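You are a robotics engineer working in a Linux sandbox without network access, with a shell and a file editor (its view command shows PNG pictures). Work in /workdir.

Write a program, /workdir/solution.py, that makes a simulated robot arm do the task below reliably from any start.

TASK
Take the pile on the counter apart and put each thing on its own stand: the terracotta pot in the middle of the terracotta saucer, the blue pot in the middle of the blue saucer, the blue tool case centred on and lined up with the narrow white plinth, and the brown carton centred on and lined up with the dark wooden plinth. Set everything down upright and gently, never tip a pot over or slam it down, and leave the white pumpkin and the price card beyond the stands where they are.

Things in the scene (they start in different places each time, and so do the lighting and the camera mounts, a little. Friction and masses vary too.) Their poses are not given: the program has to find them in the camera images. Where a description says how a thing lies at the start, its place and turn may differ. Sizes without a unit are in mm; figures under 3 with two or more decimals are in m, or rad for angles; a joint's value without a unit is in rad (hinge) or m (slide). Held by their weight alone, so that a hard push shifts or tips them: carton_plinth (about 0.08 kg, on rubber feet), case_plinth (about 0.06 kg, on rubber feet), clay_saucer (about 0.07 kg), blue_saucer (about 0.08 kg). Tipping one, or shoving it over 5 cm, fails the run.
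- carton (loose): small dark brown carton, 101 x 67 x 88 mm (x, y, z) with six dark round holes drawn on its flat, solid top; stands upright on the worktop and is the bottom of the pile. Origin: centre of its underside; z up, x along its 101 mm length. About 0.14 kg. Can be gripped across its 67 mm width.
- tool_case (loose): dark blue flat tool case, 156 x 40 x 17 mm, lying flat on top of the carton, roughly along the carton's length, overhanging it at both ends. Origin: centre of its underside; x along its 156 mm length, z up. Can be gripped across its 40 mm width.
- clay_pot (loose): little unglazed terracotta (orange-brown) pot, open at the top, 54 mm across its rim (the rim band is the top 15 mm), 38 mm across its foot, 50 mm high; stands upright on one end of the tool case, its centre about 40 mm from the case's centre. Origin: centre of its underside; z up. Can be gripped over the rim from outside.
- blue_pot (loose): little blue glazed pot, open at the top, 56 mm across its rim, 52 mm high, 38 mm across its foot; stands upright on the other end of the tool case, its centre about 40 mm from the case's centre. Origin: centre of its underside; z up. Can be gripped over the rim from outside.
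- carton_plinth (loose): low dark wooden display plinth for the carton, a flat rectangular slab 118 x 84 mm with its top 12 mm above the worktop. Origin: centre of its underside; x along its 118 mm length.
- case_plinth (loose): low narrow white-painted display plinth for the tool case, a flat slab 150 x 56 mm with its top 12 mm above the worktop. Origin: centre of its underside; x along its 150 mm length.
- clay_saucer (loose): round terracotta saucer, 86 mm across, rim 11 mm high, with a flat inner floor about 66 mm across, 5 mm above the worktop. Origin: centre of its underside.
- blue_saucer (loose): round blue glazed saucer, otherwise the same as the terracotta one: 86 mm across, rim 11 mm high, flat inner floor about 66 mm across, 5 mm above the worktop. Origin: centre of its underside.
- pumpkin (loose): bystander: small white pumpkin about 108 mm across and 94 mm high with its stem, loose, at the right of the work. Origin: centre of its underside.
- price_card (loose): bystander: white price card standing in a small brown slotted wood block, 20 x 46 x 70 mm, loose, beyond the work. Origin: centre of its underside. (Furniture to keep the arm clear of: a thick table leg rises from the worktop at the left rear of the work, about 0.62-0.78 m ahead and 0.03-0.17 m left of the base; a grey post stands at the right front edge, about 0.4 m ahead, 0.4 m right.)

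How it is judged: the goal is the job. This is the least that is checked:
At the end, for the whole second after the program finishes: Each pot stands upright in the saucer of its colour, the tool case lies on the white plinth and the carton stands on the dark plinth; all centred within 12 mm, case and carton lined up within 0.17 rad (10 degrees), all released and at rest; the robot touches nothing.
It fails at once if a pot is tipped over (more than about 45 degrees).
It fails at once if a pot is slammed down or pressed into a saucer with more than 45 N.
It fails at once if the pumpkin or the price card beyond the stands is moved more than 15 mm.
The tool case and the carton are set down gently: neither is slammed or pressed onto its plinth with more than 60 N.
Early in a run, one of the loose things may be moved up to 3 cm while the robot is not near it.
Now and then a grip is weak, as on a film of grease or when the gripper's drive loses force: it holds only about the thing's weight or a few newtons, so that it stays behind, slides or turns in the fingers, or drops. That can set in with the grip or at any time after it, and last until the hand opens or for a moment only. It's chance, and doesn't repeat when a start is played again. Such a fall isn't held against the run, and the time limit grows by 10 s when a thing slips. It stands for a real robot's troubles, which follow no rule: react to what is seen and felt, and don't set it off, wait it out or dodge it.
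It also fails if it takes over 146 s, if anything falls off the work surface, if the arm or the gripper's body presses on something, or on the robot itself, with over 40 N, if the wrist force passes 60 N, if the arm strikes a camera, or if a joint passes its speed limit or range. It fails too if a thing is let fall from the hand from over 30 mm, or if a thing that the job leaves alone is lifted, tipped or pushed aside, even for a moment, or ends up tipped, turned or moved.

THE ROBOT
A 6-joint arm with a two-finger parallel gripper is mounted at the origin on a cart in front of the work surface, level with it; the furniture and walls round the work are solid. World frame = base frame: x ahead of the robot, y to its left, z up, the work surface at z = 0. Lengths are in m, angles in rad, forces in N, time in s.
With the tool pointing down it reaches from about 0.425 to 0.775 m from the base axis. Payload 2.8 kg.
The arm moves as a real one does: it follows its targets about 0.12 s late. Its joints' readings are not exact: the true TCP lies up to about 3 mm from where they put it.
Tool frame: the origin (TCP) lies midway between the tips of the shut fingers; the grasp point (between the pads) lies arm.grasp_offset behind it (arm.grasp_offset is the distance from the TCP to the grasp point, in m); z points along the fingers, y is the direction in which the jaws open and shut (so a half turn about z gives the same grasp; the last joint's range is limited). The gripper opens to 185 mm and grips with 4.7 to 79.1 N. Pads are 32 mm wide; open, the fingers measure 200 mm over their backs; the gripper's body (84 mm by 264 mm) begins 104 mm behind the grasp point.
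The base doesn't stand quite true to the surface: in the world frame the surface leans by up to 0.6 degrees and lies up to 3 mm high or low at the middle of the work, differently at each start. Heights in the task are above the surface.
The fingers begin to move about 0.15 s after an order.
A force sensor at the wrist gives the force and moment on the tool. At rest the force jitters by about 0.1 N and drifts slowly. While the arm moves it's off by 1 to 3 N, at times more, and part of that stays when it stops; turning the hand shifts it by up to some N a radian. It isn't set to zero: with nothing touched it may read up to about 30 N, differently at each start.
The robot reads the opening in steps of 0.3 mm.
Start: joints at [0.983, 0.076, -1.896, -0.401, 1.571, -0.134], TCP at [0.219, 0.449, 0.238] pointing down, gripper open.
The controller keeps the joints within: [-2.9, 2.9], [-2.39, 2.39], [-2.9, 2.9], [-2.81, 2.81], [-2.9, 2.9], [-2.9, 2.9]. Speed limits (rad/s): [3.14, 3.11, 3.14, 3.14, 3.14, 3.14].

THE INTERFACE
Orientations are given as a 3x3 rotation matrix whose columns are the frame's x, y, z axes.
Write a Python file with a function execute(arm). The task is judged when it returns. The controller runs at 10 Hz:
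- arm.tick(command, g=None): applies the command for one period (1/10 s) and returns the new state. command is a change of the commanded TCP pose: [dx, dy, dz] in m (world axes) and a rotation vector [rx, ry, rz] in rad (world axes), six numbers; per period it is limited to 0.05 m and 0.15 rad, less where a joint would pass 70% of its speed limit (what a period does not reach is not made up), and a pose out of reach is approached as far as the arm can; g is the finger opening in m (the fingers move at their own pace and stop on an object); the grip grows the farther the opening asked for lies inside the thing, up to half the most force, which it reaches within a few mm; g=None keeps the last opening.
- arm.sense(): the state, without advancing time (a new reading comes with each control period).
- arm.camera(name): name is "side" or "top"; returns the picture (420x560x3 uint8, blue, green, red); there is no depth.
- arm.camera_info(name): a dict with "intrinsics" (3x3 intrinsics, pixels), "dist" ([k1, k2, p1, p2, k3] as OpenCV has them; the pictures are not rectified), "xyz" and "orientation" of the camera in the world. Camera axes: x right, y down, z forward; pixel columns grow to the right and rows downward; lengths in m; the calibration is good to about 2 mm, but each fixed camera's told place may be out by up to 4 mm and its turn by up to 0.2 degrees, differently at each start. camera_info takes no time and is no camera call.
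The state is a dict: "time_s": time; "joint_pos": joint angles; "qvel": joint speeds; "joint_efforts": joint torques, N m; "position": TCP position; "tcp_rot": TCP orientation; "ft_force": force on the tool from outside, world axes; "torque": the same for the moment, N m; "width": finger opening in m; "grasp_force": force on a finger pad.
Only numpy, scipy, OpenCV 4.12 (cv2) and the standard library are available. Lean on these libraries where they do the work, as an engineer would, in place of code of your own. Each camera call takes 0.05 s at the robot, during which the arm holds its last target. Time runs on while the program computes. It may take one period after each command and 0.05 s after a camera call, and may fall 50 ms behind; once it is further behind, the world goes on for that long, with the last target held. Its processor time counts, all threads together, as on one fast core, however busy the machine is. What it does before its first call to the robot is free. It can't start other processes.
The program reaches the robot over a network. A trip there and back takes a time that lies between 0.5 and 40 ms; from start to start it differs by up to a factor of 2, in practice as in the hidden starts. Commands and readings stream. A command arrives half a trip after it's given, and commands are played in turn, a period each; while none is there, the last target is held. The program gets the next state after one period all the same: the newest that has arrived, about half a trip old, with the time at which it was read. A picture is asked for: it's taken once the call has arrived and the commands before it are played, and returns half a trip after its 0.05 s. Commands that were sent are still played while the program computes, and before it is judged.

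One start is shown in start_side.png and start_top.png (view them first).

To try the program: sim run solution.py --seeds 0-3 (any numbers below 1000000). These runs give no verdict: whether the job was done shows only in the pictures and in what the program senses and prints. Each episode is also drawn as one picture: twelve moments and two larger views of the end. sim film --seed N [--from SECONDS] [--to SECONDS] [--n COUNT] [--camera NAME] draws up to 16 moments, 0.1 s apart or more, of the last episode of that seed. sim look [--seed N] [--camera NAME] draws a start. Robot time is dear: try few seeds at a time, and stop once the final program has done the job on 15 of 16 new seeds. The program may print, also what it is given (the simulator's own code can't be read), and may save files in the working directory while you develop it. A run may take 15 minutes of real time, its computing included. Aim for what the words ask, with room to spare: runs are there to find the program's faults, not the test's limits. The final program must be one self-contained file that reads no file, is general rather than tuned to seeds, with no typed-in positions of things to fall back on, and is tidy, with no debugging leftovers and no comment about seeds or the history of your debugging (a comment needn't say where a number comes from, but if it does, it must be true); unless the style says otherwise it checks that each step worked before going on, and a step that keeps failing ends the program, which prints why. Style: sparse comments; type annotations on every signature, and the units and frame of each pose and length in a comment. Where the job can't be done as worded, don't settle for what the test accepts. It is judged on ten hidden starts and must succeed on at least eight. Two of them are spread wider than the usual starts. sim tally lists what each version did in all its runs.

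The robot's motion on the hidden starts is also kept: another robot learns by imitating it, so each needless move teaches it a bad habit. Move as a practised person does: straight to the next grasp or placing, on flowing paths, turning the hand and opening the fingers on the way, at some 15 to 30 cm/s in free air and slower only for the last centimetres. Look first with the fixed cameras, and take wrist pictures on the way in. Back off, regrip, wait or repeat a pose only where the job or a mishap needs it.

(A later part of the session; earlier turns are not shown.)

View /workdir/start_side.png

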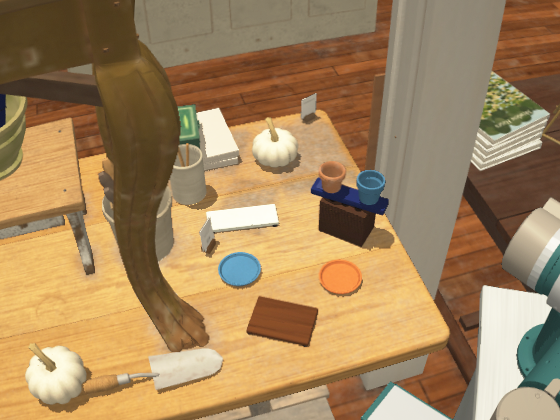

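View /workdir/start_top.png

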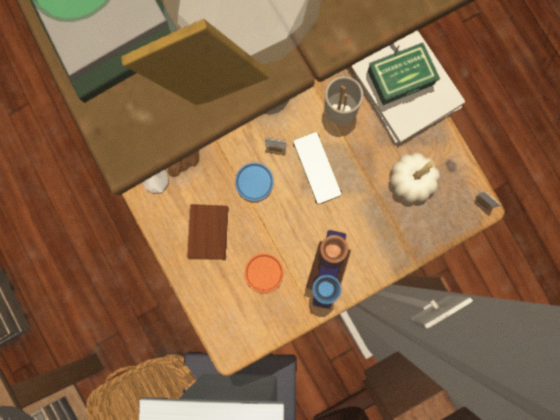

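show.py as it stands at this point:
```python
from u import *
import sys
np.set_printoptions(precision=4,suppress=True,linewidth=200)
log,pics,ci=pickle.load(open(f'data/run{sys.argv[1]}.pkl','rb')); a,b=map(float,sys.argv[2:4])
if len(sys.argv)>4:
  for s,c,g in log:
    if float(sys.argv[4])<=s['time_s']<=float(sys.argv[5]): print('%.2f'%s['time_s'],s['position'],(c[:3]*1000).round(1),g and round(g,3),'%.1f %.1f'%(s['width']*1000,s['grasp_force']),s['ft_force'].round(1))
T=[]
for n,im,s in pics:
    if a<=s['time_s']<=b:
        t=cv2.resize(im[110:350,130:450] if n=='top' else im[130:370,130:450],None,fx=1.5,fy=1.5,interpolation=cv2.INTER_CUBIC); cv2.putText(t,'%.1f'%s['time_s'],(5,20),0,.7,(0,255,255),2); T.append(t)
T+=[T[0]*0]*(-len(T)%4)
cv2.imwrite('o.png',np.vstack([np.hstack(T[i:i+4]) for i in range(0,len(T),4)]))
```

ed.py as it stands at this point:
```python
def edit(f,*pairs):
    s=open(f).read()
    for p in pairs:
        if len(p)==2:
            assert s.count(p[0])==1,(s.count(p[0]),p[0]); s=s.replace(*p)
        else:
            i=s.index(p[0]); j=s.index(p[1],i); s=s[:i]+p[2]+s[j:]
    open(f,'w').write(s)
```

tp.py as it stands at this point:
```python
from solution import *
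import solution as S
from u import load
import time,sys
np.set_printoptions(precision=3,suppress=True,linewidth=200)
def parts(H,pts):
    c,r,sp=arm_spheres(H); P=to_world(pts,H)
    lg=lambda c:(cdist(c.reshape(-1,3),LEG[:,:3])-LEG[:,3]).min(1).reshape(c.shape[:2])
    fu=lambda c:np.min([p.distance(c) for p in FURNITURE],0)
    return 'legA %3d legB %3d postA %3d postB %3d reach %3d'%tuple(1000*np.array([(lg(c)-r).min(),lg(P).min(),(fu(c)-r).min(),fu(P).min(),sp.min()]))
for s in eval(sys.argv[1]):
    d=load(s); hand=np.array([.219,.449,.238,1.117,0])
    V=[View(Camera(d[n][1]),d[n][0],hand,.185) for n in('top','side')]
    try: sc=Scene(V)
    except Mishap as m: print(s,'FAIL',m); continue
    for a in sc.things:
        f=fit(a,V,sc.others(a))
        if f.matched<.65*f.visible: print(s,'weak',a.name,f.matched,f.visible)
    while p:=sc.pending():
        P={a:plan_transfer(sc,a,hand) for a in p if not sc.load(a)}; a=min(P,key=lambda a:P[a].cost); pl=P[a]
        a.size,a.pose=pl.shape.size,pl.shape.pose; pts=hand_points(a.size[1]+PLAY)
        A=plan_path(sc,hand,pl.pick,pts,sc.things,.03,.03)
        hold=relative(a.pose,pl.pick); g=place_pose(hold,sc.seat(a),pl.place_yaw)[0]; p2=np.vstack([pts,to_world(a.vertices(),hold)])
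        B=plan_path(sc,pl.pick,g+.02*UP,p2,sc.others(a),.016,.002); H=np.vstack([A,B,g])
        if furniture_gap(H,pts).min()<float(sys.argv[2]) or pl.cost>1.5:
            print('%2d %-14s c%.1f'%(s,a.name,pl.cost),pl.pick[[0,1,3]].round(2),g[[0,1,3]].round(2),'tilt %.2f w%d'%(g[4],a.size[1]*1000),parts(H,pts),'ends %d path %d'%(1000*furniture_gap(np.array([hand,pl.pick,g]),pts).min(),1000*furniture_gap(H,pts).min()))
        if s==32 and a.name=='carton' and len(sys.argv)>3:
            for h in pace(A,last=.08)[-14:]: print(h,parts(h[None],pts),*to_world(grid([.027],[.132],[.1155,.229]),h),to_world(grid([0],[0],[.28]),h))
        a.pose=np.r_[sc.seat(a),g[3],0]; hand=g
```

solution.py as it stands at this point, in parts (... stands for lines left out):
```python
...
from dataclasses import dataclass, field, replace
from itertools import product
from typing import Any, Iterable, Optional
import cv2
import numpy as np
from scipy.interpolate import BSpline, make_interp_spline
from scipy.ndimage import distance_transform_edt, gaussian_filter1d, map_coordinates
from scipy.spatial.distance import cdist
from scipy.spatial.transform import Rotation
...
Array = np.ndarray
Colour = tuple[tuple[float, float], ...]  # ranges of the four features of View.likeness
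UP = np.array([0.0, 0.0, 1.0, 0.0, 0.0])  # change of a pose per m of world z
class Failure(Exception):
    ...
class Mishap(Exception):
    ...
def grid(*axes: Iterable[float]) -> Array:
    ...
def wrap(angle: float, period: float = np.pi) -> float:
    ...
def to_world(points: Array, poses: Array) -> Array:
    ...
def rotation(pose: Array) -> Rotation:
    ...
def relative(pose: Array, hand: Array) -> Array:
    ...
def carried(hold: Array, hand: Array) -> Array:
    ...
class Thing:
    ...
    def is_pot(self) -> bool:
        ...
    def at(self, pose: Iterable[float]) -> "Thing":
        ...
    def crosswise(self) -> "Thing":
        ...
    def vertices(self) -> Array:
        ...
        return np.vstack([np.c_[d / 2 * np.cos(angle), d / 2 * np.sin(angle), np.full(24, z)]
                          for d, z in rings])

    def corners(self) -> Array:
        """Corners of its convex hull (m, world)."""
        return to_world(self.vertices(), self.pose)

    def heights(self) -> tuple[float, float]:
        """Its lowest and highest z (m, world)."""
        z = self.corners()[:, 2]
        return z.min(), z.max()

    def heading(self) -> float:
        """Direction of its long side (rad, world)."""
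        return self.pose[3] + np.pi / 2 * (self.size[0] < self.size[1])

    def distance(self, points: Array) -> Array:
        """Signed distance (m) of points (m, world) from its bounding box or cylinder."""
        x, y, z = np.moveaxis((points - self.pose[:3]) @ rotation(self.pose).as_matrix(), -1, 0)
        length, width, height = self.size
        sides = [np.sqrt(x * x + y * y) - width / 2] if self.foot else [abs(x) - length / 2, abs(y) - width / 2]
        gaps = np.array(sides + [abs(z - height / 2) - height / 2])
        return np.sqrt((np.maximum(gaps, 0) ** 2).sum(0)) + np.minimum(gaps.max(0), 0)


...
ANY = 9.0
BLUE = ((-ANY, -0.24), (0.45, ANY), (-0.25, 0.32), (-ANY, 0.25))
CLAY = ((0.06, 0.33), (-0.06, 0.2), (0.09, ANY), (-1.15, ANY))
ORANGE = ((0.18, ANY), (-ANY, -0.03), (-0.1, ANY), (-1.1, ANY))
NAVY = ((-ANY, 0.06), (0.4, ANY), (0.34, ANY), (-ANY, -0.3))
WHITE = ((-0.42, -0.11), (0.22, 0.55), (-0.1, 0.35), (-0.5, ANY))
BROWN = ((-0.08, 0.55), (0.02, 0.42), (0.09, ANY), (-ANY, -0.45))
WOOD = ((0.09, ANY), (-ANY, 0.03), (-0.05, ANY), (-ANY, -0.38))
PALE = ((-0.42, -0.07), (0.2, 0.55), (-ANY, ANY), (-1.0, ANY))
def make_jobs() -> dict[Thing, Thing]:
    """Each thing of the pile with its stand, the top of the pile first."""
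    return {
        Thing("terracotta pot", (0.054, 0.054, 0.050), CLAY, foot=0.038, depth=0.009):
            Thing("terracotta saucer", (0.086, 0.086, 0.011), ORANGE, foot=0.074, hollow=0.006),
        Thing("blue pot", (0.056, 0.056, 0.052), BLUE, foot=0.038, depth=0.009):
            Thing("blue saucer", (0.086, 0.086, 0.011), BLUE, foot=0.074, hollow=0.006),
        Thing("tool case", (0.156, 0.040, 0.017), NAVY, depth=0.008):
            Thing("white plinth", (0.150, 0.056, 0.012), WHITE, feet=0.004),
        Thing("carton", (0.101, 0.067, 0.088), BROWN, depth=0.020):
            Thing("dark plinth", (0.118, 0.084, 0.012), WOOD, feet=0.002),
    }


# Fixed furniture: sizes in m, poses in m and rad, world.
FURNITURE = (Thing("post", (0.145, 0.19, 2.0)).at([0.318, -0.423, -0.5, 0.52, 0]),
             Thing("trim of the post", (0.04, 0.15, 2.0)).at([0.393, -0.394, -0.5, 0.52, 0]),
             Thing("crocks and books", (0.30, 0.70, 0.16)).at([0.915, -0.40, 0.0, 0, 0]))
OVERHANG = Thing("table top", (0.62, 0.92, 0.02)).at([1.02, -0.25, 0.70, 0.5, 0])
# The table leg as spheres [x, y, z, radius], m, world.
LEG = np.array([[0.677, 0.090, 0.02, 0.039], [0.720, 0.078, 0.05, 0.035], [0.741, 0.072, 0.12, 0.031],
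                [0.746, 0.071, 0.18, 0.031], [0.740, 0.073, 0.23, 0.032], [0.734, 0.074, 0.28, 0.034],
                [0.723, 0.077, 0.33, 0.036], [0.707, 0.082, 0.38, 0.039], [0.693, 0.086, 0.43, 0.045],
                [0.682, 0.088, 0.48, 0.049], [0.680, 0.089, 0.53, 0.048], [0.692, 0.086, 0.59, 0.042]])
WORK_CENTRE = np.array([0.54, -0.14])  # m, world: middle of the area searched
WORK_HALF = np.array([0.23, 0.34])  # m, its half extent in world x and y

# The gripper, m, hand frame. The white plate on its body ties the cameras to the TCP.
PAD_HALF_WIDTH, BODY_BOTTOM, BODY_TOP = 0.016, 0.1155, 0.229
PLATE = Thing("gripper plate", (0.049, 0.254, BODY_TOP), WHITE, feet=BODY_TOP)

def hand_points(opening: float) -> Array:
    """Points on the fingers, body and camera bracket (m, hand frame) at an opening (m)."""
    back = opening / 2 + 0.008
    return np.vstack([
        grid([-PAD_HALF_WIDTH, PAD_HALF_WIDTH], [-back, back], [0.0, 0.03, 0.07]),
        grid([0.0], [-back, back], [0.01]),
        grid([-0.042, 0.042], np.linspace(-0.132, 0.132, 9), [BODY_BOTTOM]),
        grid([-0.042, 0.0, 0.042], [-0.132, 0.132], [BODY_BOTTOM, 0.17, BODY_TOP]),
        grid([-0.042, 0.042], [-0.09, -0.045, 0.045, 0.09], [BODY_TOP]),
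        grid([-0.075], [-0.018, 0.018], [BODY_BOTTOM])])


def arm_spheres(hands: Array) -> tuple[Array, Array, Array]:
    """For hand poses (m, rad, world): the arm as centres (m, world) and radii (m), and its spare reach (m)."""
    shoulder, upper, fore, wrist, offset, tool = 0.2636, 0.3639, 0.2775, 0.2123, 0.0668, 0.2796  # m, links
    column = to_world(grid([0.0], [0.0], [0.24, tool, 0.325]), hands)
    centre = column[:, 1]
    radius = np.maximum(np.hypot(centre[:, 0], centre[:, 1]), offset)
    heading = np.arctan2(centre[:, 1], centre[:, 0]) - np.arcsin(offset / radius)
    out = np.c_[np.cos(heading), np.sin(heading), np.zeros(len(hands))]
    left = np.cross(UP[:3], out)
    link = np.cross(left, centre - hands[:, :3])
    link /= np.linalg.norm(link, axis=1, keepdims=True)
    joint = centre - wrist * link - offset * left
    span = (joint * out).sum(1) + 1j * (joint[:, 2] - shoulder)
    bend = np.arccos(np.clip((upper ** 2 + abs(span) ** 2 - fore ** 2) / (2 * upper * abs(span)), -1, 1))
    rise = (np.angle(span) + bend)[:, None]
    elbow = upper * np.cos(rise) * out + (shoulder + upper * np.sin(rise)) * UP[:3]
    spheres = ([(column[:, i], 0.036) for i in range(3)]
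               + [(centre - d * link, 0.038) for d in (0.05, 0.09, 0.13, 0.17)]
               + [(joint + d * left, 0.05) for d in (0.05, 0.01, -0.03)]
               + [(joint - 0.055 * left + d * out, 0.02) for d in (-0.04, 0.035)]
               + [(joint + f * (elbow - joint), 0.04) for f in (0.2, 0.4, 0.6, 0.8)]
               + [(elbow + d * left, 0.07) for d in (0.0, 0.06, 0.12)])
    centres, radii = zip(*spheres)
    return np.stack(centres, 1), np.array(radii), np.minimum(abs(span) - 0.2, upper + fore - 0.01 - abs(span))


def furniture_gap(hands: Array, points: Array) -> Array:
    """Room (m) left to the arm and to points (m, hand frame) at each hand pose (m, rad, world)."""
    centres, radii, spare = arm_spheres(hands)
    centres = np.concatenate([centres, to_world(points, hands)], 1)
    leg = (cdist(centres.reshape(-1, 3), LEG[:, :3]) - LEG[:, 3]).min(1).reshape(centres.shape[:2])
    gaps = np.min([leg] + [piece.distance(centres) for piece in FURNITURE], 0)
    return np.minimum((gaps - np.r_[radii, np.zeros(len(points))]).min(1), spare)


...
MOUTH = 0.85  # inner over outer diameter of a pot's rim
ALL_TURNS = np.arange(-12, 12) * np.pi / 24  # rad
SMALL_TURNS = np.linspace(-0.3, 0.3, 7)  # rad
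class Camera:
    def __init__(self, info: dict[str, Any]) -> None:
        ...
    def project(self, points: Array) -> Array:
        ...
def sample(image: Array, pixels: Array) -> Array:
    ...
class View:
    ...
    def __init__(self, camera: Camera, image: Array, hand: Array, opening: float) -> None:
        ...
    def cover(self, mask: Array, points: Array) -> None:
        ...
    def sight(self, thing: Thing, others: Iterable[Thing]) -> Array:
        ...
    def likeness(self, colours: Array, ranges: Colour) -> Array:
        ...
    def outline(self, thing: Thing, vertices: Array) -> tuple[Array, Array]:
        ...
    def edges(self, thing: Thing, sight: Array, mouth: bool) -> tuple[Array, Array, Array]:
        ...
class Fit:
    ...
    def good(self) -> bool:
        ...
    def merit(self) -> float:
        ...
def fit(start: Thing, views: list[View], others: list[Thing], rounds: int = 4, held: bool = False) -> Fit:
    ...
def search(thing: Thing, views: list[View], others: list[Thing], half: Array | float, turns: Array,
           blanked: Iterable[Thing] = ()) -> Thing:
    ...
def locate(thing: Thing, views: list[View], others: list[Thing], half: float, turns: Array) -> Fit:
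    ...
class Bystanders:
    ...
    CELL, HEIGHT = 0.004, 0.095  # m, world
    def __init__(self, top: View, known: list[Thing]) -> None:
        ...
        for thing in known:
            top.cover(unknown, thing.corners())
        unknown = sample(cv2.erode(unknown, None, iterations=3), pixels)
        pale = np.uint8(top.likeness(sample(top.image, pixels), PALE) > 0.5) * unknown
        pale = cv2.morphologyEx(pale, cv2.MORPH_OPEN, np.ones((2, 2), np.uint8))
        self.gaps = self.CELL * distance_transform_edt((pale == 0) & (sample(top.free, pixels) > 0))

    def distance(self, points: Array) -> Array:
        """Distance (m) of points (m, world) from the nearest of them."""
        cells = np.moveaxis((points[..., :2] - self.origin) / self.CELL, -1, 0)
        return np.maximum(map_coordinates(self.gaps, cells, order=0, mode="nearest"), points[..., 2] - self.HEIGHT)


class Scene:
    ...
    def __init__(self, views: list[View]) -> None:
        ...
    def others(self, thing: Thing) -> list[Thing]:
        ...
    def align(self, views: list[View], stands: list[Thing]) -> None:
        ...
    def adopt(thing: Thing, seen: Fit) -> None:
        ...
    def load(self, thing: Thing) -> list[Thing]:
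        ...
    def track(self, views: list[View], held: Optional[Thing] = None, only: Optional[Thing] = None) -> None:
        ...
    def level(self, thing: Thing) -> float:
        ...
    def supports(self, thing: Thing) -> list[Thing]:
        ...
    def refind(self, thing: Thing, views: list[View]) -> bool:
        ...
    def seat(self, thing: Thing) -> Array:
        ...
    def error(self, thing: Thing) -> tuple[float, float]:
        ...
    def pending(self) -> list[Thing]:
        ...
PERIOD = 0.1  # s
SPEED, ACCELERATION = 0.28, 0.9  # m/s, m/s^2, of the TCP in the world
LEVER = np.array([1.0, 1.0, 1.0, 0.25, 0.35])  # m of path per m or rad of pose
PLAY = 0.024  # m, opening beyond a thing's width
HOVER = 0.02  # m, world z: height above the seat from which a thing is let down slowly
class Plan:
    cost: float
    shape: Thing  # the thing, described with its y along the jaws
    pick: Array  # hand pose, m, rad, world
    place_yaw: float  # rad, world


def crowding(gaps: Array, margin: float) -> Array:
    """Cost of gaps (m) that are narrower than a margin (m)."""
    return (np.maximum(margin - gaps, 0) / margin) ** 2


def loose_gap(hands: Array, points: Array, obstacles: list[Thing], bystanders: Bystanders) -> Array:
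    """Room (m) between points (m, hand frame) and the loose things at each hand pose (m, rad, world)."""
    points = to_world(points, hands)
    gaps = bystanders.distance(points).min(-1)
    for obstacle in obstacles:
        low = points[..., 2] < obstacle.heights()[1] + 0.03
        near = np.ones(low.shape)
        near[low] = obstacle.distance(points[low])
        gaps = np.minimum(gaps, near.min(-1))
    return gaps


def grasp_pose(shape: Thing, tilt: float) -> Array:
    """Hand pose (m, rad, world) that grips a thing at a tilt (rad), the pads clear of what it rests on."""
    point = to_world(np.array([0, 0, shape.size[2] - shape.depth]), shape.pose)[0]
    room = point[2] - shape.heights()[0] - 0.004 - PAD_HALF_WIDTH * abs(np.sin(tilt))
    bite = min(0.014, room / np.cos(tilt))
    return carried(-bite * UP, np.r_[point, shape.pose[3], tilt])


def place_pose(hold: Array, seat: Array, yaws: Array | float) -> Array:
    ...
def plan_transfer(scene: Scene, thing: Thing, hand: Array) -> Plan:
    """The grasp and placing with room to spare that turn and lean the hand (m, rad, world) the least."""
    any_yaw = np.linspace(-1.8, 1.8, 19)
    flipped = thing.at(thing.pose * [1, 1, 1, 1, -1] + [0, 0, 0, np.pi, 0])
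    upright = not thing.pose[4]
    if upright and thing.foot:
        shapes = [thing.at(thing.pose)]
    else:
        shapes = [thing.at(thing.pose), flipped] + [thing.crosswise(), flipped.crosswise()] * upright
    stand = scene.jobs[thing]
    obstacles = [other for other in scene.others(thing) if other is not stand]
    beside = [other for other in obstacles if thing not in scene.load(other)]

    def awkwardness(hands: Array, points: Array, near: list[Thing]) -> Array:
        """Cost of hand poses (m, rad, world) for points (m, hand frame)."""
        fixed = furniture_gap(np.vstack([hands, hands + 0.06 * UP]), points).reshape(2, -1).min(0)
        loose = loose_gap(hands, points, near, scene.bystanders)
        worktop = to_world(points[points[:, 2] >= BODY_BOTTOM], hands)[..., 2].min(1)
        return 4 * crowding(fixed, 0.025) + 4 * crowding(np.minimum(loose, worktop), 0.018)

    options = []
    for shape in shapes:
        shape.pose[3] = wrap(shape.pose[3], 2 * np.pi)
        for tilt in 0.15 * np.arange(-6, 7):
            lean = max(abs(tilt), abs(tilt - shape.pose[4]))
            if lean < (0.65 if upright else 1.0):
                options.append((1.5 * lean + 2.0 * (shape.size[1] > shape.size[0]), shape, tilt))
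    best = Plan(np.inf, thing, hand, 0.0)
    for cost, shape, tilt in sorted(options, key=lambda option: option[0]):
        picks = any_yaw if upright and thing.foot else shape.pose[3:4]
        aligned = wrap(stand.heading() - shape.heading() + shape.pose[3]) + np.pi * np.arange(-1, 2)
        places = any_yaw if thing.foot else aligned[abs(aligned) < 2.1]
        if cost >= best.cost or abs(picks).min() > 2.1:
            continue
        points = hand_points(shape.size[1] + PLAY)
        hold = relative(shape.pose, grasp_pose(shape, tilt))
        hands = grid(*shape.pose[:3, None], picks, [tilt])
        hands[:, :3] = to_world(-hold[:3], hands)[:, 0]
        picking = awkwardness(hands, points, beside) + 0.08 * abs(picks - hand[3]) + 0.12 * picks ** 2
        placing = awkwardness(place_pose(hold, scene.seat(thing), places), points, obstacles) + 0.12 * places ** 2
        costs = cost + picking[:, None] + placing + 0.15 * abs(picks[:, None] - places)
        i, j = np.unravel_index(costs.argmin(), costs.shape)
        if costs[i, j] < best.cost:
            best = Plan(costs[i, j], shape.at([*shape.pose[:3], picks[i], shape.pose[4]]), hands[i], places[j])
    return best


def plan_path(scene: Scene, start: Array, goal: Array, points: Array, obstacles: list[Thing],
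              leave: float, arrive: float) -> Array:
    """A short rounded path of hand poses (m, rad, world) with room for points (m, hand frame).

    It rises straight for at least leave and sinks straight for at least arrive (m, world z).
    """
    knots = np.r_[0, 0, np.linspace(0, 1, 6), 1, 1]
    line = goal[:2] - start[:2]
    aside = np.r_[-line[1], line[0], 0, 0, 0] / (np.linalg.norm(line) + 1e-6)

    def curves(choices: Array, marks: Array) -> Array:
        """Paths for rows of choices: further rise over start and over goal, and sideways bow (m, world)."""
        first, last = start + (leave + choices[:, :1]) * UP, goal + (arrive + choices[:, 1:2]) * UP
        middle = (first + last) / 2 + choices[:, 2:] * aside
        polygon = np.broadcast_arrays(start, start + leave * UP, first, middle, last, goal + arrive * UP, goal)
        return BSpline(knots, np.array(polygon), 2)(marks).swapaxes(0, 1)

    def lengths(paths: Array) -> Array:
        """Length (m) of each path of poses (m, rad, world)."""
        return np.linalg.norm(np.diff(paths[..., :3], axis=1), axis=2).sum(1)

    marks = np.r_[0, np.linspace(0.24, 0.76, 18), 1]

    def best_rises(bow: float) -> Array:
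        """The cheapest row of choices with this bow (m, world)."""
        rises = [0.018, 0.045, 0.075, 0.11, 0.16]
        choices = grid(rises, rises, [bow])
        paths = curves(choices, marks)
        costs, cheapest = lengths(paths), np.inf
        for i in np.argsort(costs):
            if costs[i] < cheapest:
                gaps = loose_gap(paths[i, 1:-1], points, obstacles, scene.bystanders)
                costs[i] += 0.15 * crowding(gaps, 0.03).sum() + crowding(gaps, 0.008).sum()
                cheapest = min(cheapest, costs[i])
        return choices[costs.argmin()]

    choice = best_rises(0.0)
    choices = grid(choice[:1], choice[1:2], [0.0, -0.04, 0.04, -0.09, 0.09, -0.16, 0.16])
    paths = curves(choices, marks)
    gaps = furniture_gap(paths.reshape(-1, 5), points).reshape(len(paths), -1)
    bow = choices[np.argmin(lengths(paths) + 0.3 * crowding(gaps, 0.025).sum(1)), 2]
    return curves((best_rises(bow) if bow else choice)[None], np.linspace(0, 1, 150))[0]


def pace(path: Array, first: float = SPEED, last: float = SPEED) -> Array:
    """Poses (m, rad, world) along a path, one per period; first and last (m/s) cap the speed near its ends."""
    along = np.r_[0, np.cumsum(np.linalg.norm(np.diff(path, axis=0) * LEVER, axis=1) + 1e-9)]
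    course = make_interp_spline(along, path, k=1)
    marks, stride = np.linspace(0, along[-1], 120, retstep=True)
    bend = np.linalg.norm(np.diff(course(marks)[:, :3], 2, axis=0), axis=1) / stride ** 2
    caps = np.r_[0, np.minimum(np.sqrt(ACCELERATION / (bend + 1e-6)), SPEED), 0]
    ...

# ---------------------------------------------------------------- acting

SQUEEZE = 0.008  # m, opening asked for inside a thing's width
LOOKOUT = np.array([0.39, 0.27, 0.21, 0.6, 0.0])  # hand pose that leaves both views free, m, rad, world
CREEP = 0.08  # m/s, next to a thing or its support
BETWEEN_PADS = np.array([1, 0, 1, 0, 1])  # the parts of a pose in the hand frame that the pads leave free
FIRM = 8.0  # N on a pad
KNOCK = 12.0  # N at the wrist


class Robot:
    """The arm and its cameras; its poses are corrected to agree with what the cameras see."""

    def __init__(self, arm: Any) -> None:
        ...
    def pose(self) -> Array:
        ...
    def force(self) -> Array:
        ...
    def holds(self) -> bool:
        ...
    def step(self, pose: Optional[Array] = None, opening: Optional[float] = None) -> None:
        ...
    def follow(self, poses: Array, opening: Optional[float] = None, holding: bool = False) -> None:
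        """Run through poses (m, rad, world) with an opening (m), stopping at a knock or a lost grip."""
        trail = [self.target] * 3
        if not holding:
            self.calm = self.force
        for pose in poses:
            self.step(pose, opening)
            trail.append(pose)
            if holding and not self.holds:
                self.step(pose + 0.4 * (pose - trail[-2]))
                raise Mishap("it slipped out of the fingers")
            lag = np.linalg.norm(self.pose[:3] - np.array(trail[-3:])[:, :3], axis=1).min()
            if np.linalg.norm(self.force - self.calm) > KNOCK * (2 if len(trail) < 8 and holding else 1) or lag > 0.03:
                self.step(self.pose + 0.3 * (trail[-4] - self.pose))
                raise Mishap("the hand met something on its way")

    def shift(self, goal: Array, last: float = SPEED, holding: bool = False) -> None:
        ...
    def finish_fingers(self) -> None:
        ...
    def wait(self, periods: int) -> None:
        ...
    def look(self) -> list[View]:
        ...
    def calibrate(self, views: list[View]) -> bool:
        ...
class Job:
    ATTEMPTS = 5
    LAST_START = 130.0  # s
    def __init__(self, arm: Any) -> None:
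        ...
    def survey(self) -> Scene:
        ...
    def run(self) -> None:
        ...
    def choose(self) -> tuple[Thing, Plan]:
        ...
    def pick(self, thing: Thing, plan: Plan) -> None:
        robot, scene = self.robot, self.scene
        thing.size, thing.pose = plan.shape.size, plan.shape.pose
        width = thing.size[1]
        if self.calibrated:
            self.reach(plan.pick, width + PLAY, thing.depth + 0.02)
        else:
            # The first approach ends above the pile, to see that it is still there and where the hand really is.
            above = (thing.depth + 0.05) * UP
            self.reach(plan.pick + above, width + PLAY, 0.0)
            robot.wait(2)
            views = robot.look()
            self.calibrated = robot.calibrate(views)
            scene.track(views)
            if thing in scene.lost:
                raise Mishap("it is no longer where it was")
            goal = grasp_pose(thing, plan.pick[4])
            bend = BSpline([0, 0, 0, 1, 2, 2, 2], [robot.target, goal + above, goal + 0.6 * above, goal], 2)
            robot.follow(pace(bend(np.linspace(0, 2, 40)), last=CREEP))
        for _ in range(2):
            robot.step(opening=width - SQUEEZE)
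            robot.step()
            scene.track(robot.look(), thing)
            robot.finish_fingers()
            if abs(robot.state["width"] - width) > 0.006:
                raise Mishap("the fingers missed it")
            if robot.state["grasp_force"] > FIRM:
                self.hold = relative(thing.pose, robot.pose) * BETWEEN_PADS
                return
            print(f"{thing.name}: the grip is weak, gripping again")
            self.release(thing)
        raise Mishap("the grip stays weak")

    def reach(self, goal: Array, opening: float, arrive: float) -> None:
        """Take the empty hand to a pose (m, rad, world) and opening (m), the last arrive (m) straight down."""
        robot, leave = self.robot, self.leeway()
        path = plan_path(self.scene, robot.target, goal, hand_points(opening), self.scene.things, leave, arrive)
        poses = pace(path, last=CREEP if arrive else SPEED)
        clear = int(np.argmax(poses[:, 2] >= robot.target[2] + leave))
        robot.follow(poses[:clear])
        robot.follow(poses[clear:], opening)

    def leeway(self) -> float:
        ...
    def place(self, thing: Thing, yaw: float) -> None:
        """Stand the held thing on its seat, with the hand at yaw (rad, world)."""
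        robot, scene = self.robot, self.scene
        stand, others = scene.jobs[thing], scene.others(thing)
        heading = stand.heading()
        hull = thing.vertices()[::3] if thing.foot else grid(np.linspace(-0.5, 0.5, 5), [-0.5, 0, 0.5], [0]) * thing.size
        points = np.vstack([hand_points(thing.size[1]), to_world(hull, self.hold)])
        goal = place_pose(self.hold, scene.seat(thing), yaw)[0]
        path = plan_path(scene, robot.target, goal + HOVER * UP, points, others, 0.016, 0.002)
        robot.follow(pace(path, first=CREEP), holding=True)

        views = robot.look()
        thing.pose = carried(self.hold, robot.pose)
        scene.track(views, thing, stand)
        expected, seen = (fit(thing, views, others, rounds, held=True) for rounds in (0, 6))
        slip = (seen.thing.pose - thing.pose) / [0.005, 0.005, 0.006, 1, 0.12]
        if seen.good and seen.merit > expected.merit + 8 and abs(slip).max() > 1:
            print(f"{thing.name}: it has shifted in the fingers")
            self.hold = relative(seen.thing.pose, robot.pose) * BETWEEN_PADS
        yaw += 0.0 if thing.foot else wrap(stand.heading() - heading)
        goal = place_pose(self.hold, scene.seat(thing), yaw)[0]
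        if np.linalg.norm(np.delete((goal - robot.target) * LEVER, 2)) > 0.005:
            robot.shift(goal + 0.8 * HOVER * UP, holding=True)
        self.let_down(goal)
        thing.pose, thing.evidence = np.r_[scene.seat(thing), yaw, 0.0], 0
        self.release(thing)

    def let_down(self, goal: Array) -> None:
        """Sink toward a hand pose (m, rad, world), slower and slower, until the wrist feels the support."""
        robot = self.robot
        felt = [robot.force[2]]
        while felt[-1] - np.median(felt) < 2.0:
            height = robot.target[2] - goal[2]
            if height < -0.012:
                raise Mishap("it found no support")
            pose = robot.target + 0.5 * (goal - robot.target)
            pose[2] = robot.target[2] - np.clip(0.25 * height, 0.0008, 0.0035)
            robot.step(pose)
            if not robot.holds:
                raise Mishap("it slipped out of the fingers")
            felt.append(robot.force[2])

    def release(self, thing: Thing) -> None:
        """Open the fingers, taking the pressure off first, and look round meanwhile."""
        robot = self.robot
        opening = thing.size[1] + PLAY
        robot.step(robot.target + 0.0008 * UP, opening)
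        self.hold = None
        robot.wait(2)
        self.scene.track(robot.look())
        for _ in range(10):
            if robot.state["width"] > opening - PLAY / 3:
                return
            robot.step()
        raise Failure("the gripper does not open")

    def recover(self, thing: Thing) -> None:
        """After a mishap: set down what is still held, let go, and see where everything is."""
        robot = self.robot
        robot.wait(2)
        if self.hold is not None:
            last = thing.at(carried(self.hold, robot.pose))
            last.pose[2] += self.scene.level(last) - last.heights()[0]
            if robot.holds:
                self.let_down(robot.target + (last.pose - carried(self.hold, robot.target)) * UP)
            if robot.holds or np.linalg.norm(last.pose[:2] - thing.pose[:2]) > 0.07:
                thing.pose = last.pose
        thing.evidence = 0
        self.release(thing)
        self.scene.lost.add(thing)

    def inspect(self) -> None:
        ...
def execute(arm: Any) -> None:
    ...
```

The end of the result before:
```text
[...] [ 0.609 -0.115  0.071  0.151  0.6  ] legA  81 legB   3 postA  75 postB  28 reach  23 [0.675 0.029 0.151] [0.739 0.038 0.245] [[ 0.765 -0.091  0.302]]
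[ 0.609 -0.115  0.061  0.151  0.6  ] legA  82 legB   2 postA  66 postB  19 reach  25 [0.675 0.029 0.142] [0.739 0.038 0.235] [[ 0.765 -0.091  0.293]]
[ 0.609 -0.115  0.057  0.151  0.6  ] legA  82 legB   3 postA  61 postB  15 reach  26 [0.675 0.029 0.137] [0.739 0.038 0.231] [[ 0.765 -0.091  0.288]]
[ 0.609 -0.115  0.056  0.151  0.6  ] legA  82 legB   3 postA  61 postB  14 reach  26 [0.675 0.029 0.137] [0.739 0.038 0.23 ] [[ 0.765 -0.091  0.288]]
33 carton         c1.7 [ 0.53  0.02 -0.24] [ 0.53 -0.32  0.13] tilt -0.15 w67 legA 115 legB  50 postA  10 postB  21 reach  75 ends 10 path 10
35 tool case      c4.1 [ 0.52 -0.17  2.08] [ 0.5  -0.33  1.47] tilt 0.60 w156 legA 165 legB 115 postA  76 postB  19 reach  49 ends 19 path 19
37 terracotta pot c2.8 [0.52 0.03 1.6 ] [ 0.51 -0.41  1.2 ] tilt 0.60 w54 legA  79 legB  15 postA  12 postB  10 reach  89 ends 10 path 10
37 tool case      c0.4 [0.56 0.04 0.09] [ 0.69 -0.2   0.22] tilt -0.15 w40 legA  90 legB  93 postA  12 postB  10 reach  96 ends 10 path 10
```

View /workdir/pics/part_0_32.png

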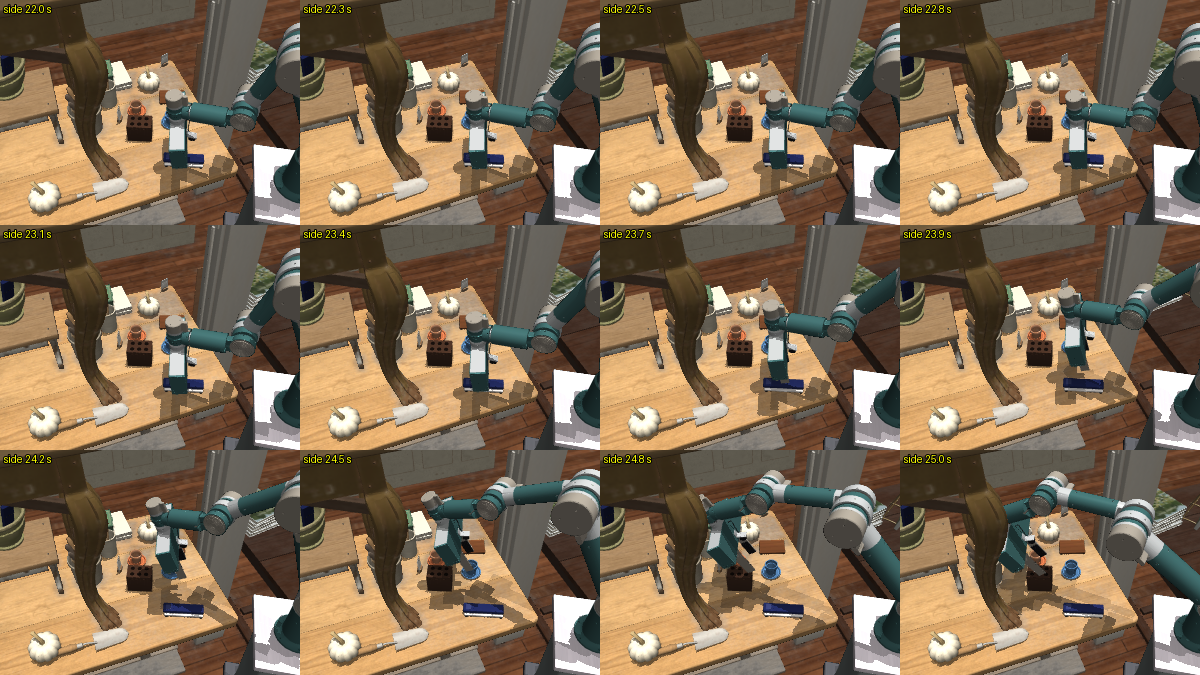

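```bash
cd /workdir; set -e; python3 show.py 30 0 1 18.3 19.2; python3 - <<'E'
from ed import edit
edit('p1.py',("def furniture_gap","\n\n\n",'''class Sweep:
    """The robot at a number of hand poses, as spheres."""

    def __init__(self, hands: Array, points: Array) -> None:
        """hands: poses (m, rad, world); points: on the hand and what it holds (m, hand frame)."""
        arm, radii, spare = arm_spheres(hands)
        self.centres = np.concatenate([arm, to_world(points, hands)], 1)  # m, world
        self.radii = np.r_[radii, np.zeros(len(points))]  # m
        bulk = np.r_[radii > 0, points[:, 2] >= BODY_BOTTOM]
        self.spare = np.minimum(spare, (self.centres[..., 2] - self.radii)[:, bulk].min(1))  # m

    def fixed_gap(self) -> Array:
        """At each pose, the least room (m) to the furniture, the worktop and the ends of the arm's reach."""
        leg = (cdist(self.centres.reshape(-1, 3), LEG[:, :3]) - LEG[:, 3]).min(1) - LEG_DOUBT
        gaps = [leg.reshape(self.centres.shape[:2])] + [piece.distance(self.centres) for piece in FURNITURE]
        return np.minimum((np.min(gaps, 0) - self.radii).min(1), self.spare)

    def gap(self, obstacles: Iterable["Thing | Bystanders"]) -> Array:
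        """At each pose, the least room (m) to the obstacles; gaps over 3 cm may be overstated."""
        gaps = np.ones(self.centres.shape[:2])
        radii = np.broadcast_to(self.radii, gaps.shape)
        for obstacle in obstacles:
            low = self.centres[..., 2] - radii < obstacle.heights()[1] + 0.03
            if low.any():
                gaps[low] = np.minimum(gaps[low], obstacle.distance(self.centres[low]) - radii[low])
        return gaps.min(1)'''),
("WORK_CENTRE = ","LEG = make_interp_spline(range(len(LEG)), LEG, k=1)(np.arange(0, len(LEG) - 0.9, 0.5))\nLEG_DOUBT = 0.008  # m, added to its radii\nWORK_CENTRE = "),
("        grid([-0.042, 0.042], np.l","        grid([-0.075]",'''        grid([-0.037, 0.0, 0.037], np.linspace(-0.132, 0.132, 9), [BODY_BOTTOM]),
        grid([-0.037, 0.0, 0.037], [-0.132, 0.132], [0.17, BODY_TOP]),
        grid([-0.037, 0.037], [-0.1, -0.06, 0.06, 0.1], [BODY_TOP]),
'''),
("abs(span) - 0.2, upper + fore - 0.01 - abs(span)","abs(span) - 0.19, upper + fore - 0.005 - abs(span)"))
edit('p2.py',('    def distance(self, points: Array) -> Array:\n        """Distance (m) of points (m, world) from the nearest','''    def heights(self) -> tuple[float, float]:
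        """Their lowest and highest z (m, world)."""
        return 0.0, self.HEIGHT

    def distance(self, points: Array) -> Array:
        """Distance (m) of points (m, world) from the nearest'''))
edit('p3.py',("def crowding","def grasp_pose",'''def crowding(gaps: Array, margin: float) -> Array:
    """Cost of gaps (m) narrower than a margin (m); it soars below half the margin."""
    return np.maximum(1 - gaps / margin, 0) ** 2 + 8 * np.maximum(1 - 2 * gaps / margin, 0) ** 2


'''),
("        fixed = furniture_gap(np.vstack","    options = []",'''        sweep = Sweep(np.vstack([hands, hands + 0.06 * UP]), points)
        costs = 4 * crowding(sweep.fixed_gap(), 0.025) + 4 * crowding(sweep.gap(near), 0.018)
        return (costs + crowding(sweep.gap([scene.bystanders]), 0.018)).reshape(2, -1).max(0)

'''),
("0.15 * np.arange(-6, 7)","(-0.9, -0.75, -0.6, -0.45, -0.3, -0.2, -0.1, 0.0, 0.1, 0.2, 0.3, 0.45, 0.6, 0.75, 0.9)"),
("2.0 * (shape.size[1] > shape.size[0])","15 * max(shape.size[1] - shape.size[0], 0)"),
("def plan_path(scene: Scene, start: Array, goal: Array, points: Array, obstacles: list[Thing],","def plan_path(start: Array, goal: Array, points: Array, obstacles: list[Thing | Bystanders],"),
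("    line = goal[:2]","def pace(",'''
    def curves(choices: Array, marks: Array) -> Array:
        """A path for each row of choices: the further rise over start and over goal and the x, y shift
        of its middle (m, world), and the share of the hand's turn that is done by then."""
        first, last = start + (leave + choices[:, :1]) * UP, goal + (arrive + choices[:, 1:2]) * UP
        middle = (first + last) / 2
        middle[:, :2] += choices[:, 2:4]
        middle[:, 3:] = start[3:] + choices[:, 4:] * (goal - start)[3:]
        polygon = np.broadcast_arrays(start, start + leave * UP, first, middle, last, goal + arrive * UP, goal)
        return BSpline(knots, np.array(polygon), 2)(marks).swapaxes(0, 1)

    def cheapest(choices: Array, fixed: bool, loose: bool) -> Array:
        """The best row of choices, minding the furniture, the loose things or both."""
        paths = curves(choices, np.r_[0, np.linspace(0.24, 0.76, 18), 1])
        costs = np.linalg.norm(np.diff(paths, axis=1) * LEVER, axis=2).sum(1)
        least = np.inf
        for i in np.argsort(costs):
            if costs[i] < least:
                sweep = Sweep(paths[i, 1:-1], points)
                if fixed:
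                    costs[i] += 0.3 * crowding(sweep.fixed_gap(), margin).sum()
                if loose and costs[i] < least:
                    costs[i] += 0.12 * crowding(sweep.gap(obstacles), 0.028).sum()
                least = min(least, costs[i])
        return choices[costs.argmin()][:, None]

    margin = float(np.clip(Sweep(np.array([start, goal]), points).fixed_gap().min(), 0.018, 0.03))  # m
    rises, shifts = [0.018, 0.045, 0.075, 0.11, 0.16], [0.0, -0.06, 0.06, -0.15, 0.15]  # m, world
    choice = cheapest(grid(rises, rises, [0.0], [0.0], [0.5]), fixed=False, loose=True)
    detour = cheapest(grid(*choice[:2], shifts, shifts, [0.5, 0.1, 0.9]), fixed=True, loose=False)
    if np.any(detour != choice):
        choice = cheapest(grid(rises, rises, *detour[2:]), fixed=True, loose=True)
    return curves(choice.T, np.linspace(0, 1, 150))[0]


'''),
("path = plan_path(self.scene, robot.target, goal, hand_points(opening), self.scene.things, leave, arrive)","obstacles = [*self.scene.things, self.scene.bystanders]\n        path = plan_path(robot.target, goal, hand_points(opening), obstacles, leave, arrive)"),
("plan_path(scene, robot.target, goal + HOVER * UP, points, others, 0.016, 0.002)","plan_path(robot.target, goal + HOVER * UP, points, [*others, scene.bystanders], 0.016, 0.002)"),
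("        expected, seen = (fit(","        thing.pose, thing.evidence = np.r_",'''        yaw += 0.0 if thing.foot else wrap(stand.heading() - heading)
        goal = place_pose(self.hold, scene.seat(thing), yaw)[0]
        lowest = goal[2] - 0.012
        expected, seen = (fit(thing, views, others, rounds, held=True) for rounds in (0, 6))
        slip = np.linalg.norm(seen.thing.corners() - thing.corners(), axis=1).max()
        if seen.good and seen.merit > expected.merit + 8 and slip > 0.006:
            goal = self.allow_for_slip(seen.thing, goal, scene.seat(thing))
        if np.linalg.norm(np.delete((goal - robot.target) * LEVER, 2)) > 0.006:
            robot.shift(np.r_[goal[:2], max(robot.target[2], goal[2] + 0.012), goal[3:]], holding=True)
        self.let_down(goal, lowest)
'''),
("    def let_down(","        robot = self.robot\n        felt",'''    def allow_for_slip(self, seen: Thing, goal: Array, seat: Array) -> Array:
        """Change a hand pose (m, rad, world) to put a thing that has shifted in the fingers on its seat (m, world)."""
        hold = relative(seen.pose, self.robot.pose) * BETWEEN_PADS
        # A tilt shows well only on a long thing, and a small one rights itself on the stand.
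        if seen.size[0] > seen.size[1] and abs(seen.pose[4]) > 0.12:
            upright = goal - [0, 0, 0, 0, np.clip(seen.pose[4], -0.4, 0.4)]
            sweep = Sweep(np.array([upright, upright + HOVER * UP]), hand_points(seen.size[1] + PLAY))
            obstacles = [thing for thing in self.scene.others(seen) if thing.depth] + [self.scene.bystanders]
            if min(sweep.fixed_gap().min(), sweep.gap(obstacles).min()) > 0.018:
                goal = upright
        corners = seen.at(carried(hold, goal)).corners()
        return goal + np.r_[seat - [*corners[:, :2].mean(0), corners[:, 2].min()], 0, 0]

    def let_down(self, goal: Array, lowest: float) -> None:
        """Sink ever more slowly toward a hand pose (m, rad, world) until the wrist feels the support,
        at most to the height lowest (m, world)."""
'''),
("            if height < -0.012:","            if robot.target[2] < lowest:"),
("""                self.let_down(robot.target + (last.pose - carried(self.hold, robot.target)) * UP)
""","""                goal = robot.target + (last.pose - carried(self.hold, robot.target)) * UP
                self.let_down(goal, goal[2] - 0.012)
"""),
("        self.release(thing)\n        self.scene.lost.add(thing)\n","        self.scene.lost.add(thing)\n        self.release(thing)\n"),
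("FIRM = 8.0","FIRM = 18.0"),
("        robot.follow(pace(path, first=CREEP), holding=True)\n",'''        poses = pace(path, first=CREEP)
        robot.follow(poses[:2], holding=True)
        if robot.state["grasp_force"] < FIRM:
            raise Mishap("the grip went weak")
        robot.follow(poses[2:], holding=True)
'''),
("len(trail) < 8 and","len(trail) < 6 and"),("cost > 12","cost > 25"))
edit('tp.py',("plan_path(sc,hand,pl.pick,pts,sc.things,","plan_path(hand,pl.pick,pts,sc.things+[sc.bystanders],"),("plan_path(sc,pl.pick,g+.02*UP,p2,sc.others(a),.016,.002)","plan_path(pl.pick,g+.02*UP,p2,sc.others(a)+[sc.bystanders],.016,.002); TT.append((t1-t0,time.process_time()-t1))"),
("def parts","TT=[]\nfurniture_gap=lambda H,p:Sweep(H,p).fixed_gap()\ndef parts"),("        P={a","        t0=time.process_time();P={a"),("pl=P[a]\n","pl=P[a];t1=time.process_time()\n"))
open('tp.py','a').write("print(np.percentile(TT,[50,90,100],axis=0))\n")
E
cat p1.py p2.py p3.py > solution.py; OMP_NUM_THREADS=1 python3 tp.py "range(64)" .014
```

```text
18.46 [ 0.5949 -0.0493  0.0962] [0. 0. 0.] None 156.0 39.6 [-1.  -4.9 11. ]
18.56 [ 0.5949 -0.0493  0.096 ] [0.  0.  0.8] None 156.3 5.5 [ 1.2 -5.3  6.8]
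18.66 [ 0.5949 -0.0493  0.096 ] [0.  0.  3.4] None 156.3 4.6 [ 1.2 -5.2  6.6]
18.76 [ 0.5931 -0.0487  0.0955] [0.  0.  6.8] None 156.3 4.6 [ 1.6 -5.5  5.7]
18.86 [ 0.5909 -0.0479  0.0994] [-0.  -0.  12.7] None 156.3 4.6 [ 0.8 -5.   4.3]
18.96 [ 0.5923 -0.0484  0.1117] [-0.  -1.  14.2] None 150.1 0.0 [ 1.5 -5.3  6.2]
19.06 [ 0.5936 -0.0487  0.1262] [-0.1 -4.3  8.5] None 148.4 0.0 [ 1.3 -5.4  6. ]
19.16 [ 0.5946 -0.0501  0.1378] [-0.  -1.7  3.4] None 148.1 0.0 [ 1.5 -4.3  6.4]
 0 tool case      c4.4 [ 0.64 -0.02  1.23] [ 0.47 -0.01  1.37] tilt -0.45 w156 legA 153 legB  79 postA  25 postB  29 reach  64 ends 25 path 25
 0 carton         c7.1 [ 0.64 -0.02 -0.31] [ 0.49 -0.26  0.24] tilt -0.20 w67 legA  61 legB  17 postA  35 postB  17 reach  24 ends 17 path 9
 6 tool case      c1.9 [ 0.6  -0.23  0.27] [ 0.7  -0.04  0.31] tilt -0.60 w40 legA 140 legB  43 postA  25 postB  42 reach  47 ends 25 path 25
11 weak terracotta pot 93 168
12 tool case      c2.5 [0.51 0.09 0.26] [ 0.53 -0.33  0.12] tilt -0.20 w40 legA 137 legB 122 postA  10 postB  21 reach  72 ends 10 path 10
12 carton         c11.8 [0.53 0.09 0.2 ] [ 0.7  -0.06 -0.13] tilt -0.60 w67 legA 108 legB  19 postA  10 postB  21 reach   3 ends 10 path 3
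13 carton         c4.3 [ 0.63 -0.19  1.37] [ 0.4  -0.21  1.38] tilt -0.10 w101 legA 175 legB 170 postA  36 postB   9 reach  75 ends 9 path 9
14 tool case      c1.5 [ 0.57 -0.31  0.01] [ 0.49  0.05 -0.16] tilt -0.30 w40 legA 208 legB 123 postA  13 postB  18 reach  18 ends 13 path 13
14 carton         c1.7 [ 0.57 -0.31  0.11] [ 0.69 -0.14  0.23] tilt -0.45 w67 legA 181 legB  96 postA  12 postB  12 reach  18 ends 12 path 12
23 tool case      c19.4 [ 0.44 -0.23 -0.35] [ 0.64 -0.32  0.01] tilt 0.30 w40 legA 135 legB  54 postA  12 postB   3 reach  23 ends 3 path 3
28 FAIL the white plinth is not to be seen
30 tool case      c3.3 [ 0.6  -0.05  1.5 ] [ 0.59 -0.34 -1.38] tilt -0.30 w156 legA 157 legB  89 postA  21 postB  27 reach 153 ends 21 path 21
32 carton         c9.9 [ 0.62 -0.11  0.15] [ 0.53 -0.33  0.2 ] tilt -0.20 w67 legA 155 legB  99 postA   6 postB  22 reach  47 ends 6 path 6
35 tool case      c3.8 [ 0.52 -0.17  2.08] [ 0.5  -0.33  1.47] tilt 0.60 w156 legA 166 legB 114 postA  68 postB  19 reach  59 ends 19 path 19
37 terracotta pot c2.7 [0.52 0.03 1.8 ] [ 0.51 -0.41  1.2 ] tilt 0.60 w54 legA  91 legB  41 postA  12 postB  14 reach 113 ends 12 path 12
37 tool case      c0.3 [0.56 0.04 0.09] [ 0.69 -0.2   0.22] tilt -0.10 w40 legA  81 legB  90 postA  12 postB  14 reach 100 ends 12 path 12
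38 carton         c2.0 [ 0.57 -0.33 -1.36] [ 0.53  0.02 -1.48] tilt -0.60 w101 legA 142 legB  52 postA  67 postB  29 reach  76 ends 49 path 29
40 tool case      c2.2 [ 0.41 -0.22  0.93] [ 0.43 -0.02  1.44] tilt -0.00 w156 legA  57 legB  63 postA  67 postB  26 reach  23 ends 23 path 23
42 tool case      c3.8 [ 0.54  0.04 -1.23] [ 0.55 -0.35 -1.21] tilt -0.60 w156 legA 111 legB  32 postA  59 postB  18 reach  98 ends 18 path 18
44 carton         c31.4 [ 0.55 -0.32  0.29] [ 0.7  -0.05  0.01] tilt -0.30 w67 legA  85 legB  14 postA  11 postB  22 reach  81 ends 11 path 6
48 terracotta pot c5.2 [ 0.58 -0.1  -0.8 ] [ 0.51 -0.42  1.2 ] tilt 0.60 w54 legA 129 legB  47 postA   9 postB  12 reach  32 ends 9 path 9
48 tool case      c0.6 [ 0.54 -0.1  -0.17] [ 0.43 -0.2  -0.15] tilt 0.30 w40 legA 122 legB  42 postA   9 postB  12 reach 149 ends 9 path 9
49 blue pot       c10.9 [ 0.59 -0.02 -1.2 ] [ 0.51 -0.42  1.2 ] tilt 0.60 w56 legA 154 legB  41 postA   6 postB   9 reach  15 ends 6 path 6
49 tool case      c0.1 [ 0.56 -0.05  0.44] [0.51 0.06 0.17] tilt -0.00 w40 legA  84 legB  99 postA   6 postB   9 reach 109 ends 6 path 6
51 blue pot       c2.4 [ 0.46 -0.24  0.2 ] [ 0.49 -0.39  1.2 ] tilt 0.60 w56 legA 133 legB 125 postA  27 postB  15 reach  30 ends 15 path 15
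52 weak terracotta pot 106 166
52 carton         c7.6 [ 0.59 -0.08  1.13] [ 0.51 -0.38 -1.76] tilt -0.60 w101 legA 138 legB  96 postA  30 postB   8 reach  88 ends 8 path 8
54 carton         c10.3 [ 0.48 -0.22  1.7 ] [ 0.66 -0.04  1.45] tilt -0.00 w101 legA  50 legB  56 postA  77 postB  21 reach  46 ends 21 path 21
56 tool case      c1.6 [0.51 0.05 0.48] [ 0.6  -0.31  0.16] tilt 0.20 w40 legA  32 legB  35 postA  11 postB  41 reach 121 ends 11 path 11
56 carton         c0.1 [0.51 0.06 0.42] [ 0.46 -0.21  0.01] tilt -0.00 w67 legA  82 legB 106 postA  11 postB  33 reach 108 ends 11 path 11
59 carton         c88.3 [ 0.58 -0.07  0.36] [ 0.48 -0.36  0.38] tilt 0.60 w67 legA  13 legB   9 postA   0 postB  21 reach  48 ends 0 path 0
61 carton         c3.4 [ 0.5   0.01 -1.53] [ 0.54 -0.34 -1.21] tilt -0.60 w101 legA 114 legB  54 postA  68 postB  11 reach  27 ends 11 path 11
62 tool case      c0.9 [ 0.54 -0.25  0.05] [ 0.67 -0.03 -0.18] tilt -0.30 w40 legA  74 legB  21 postA  36 postB  25 reach 121 ends 18 path 13
[[0.034 0.029]
 [0.121 0.083]
 [0.212 0.337]]
```

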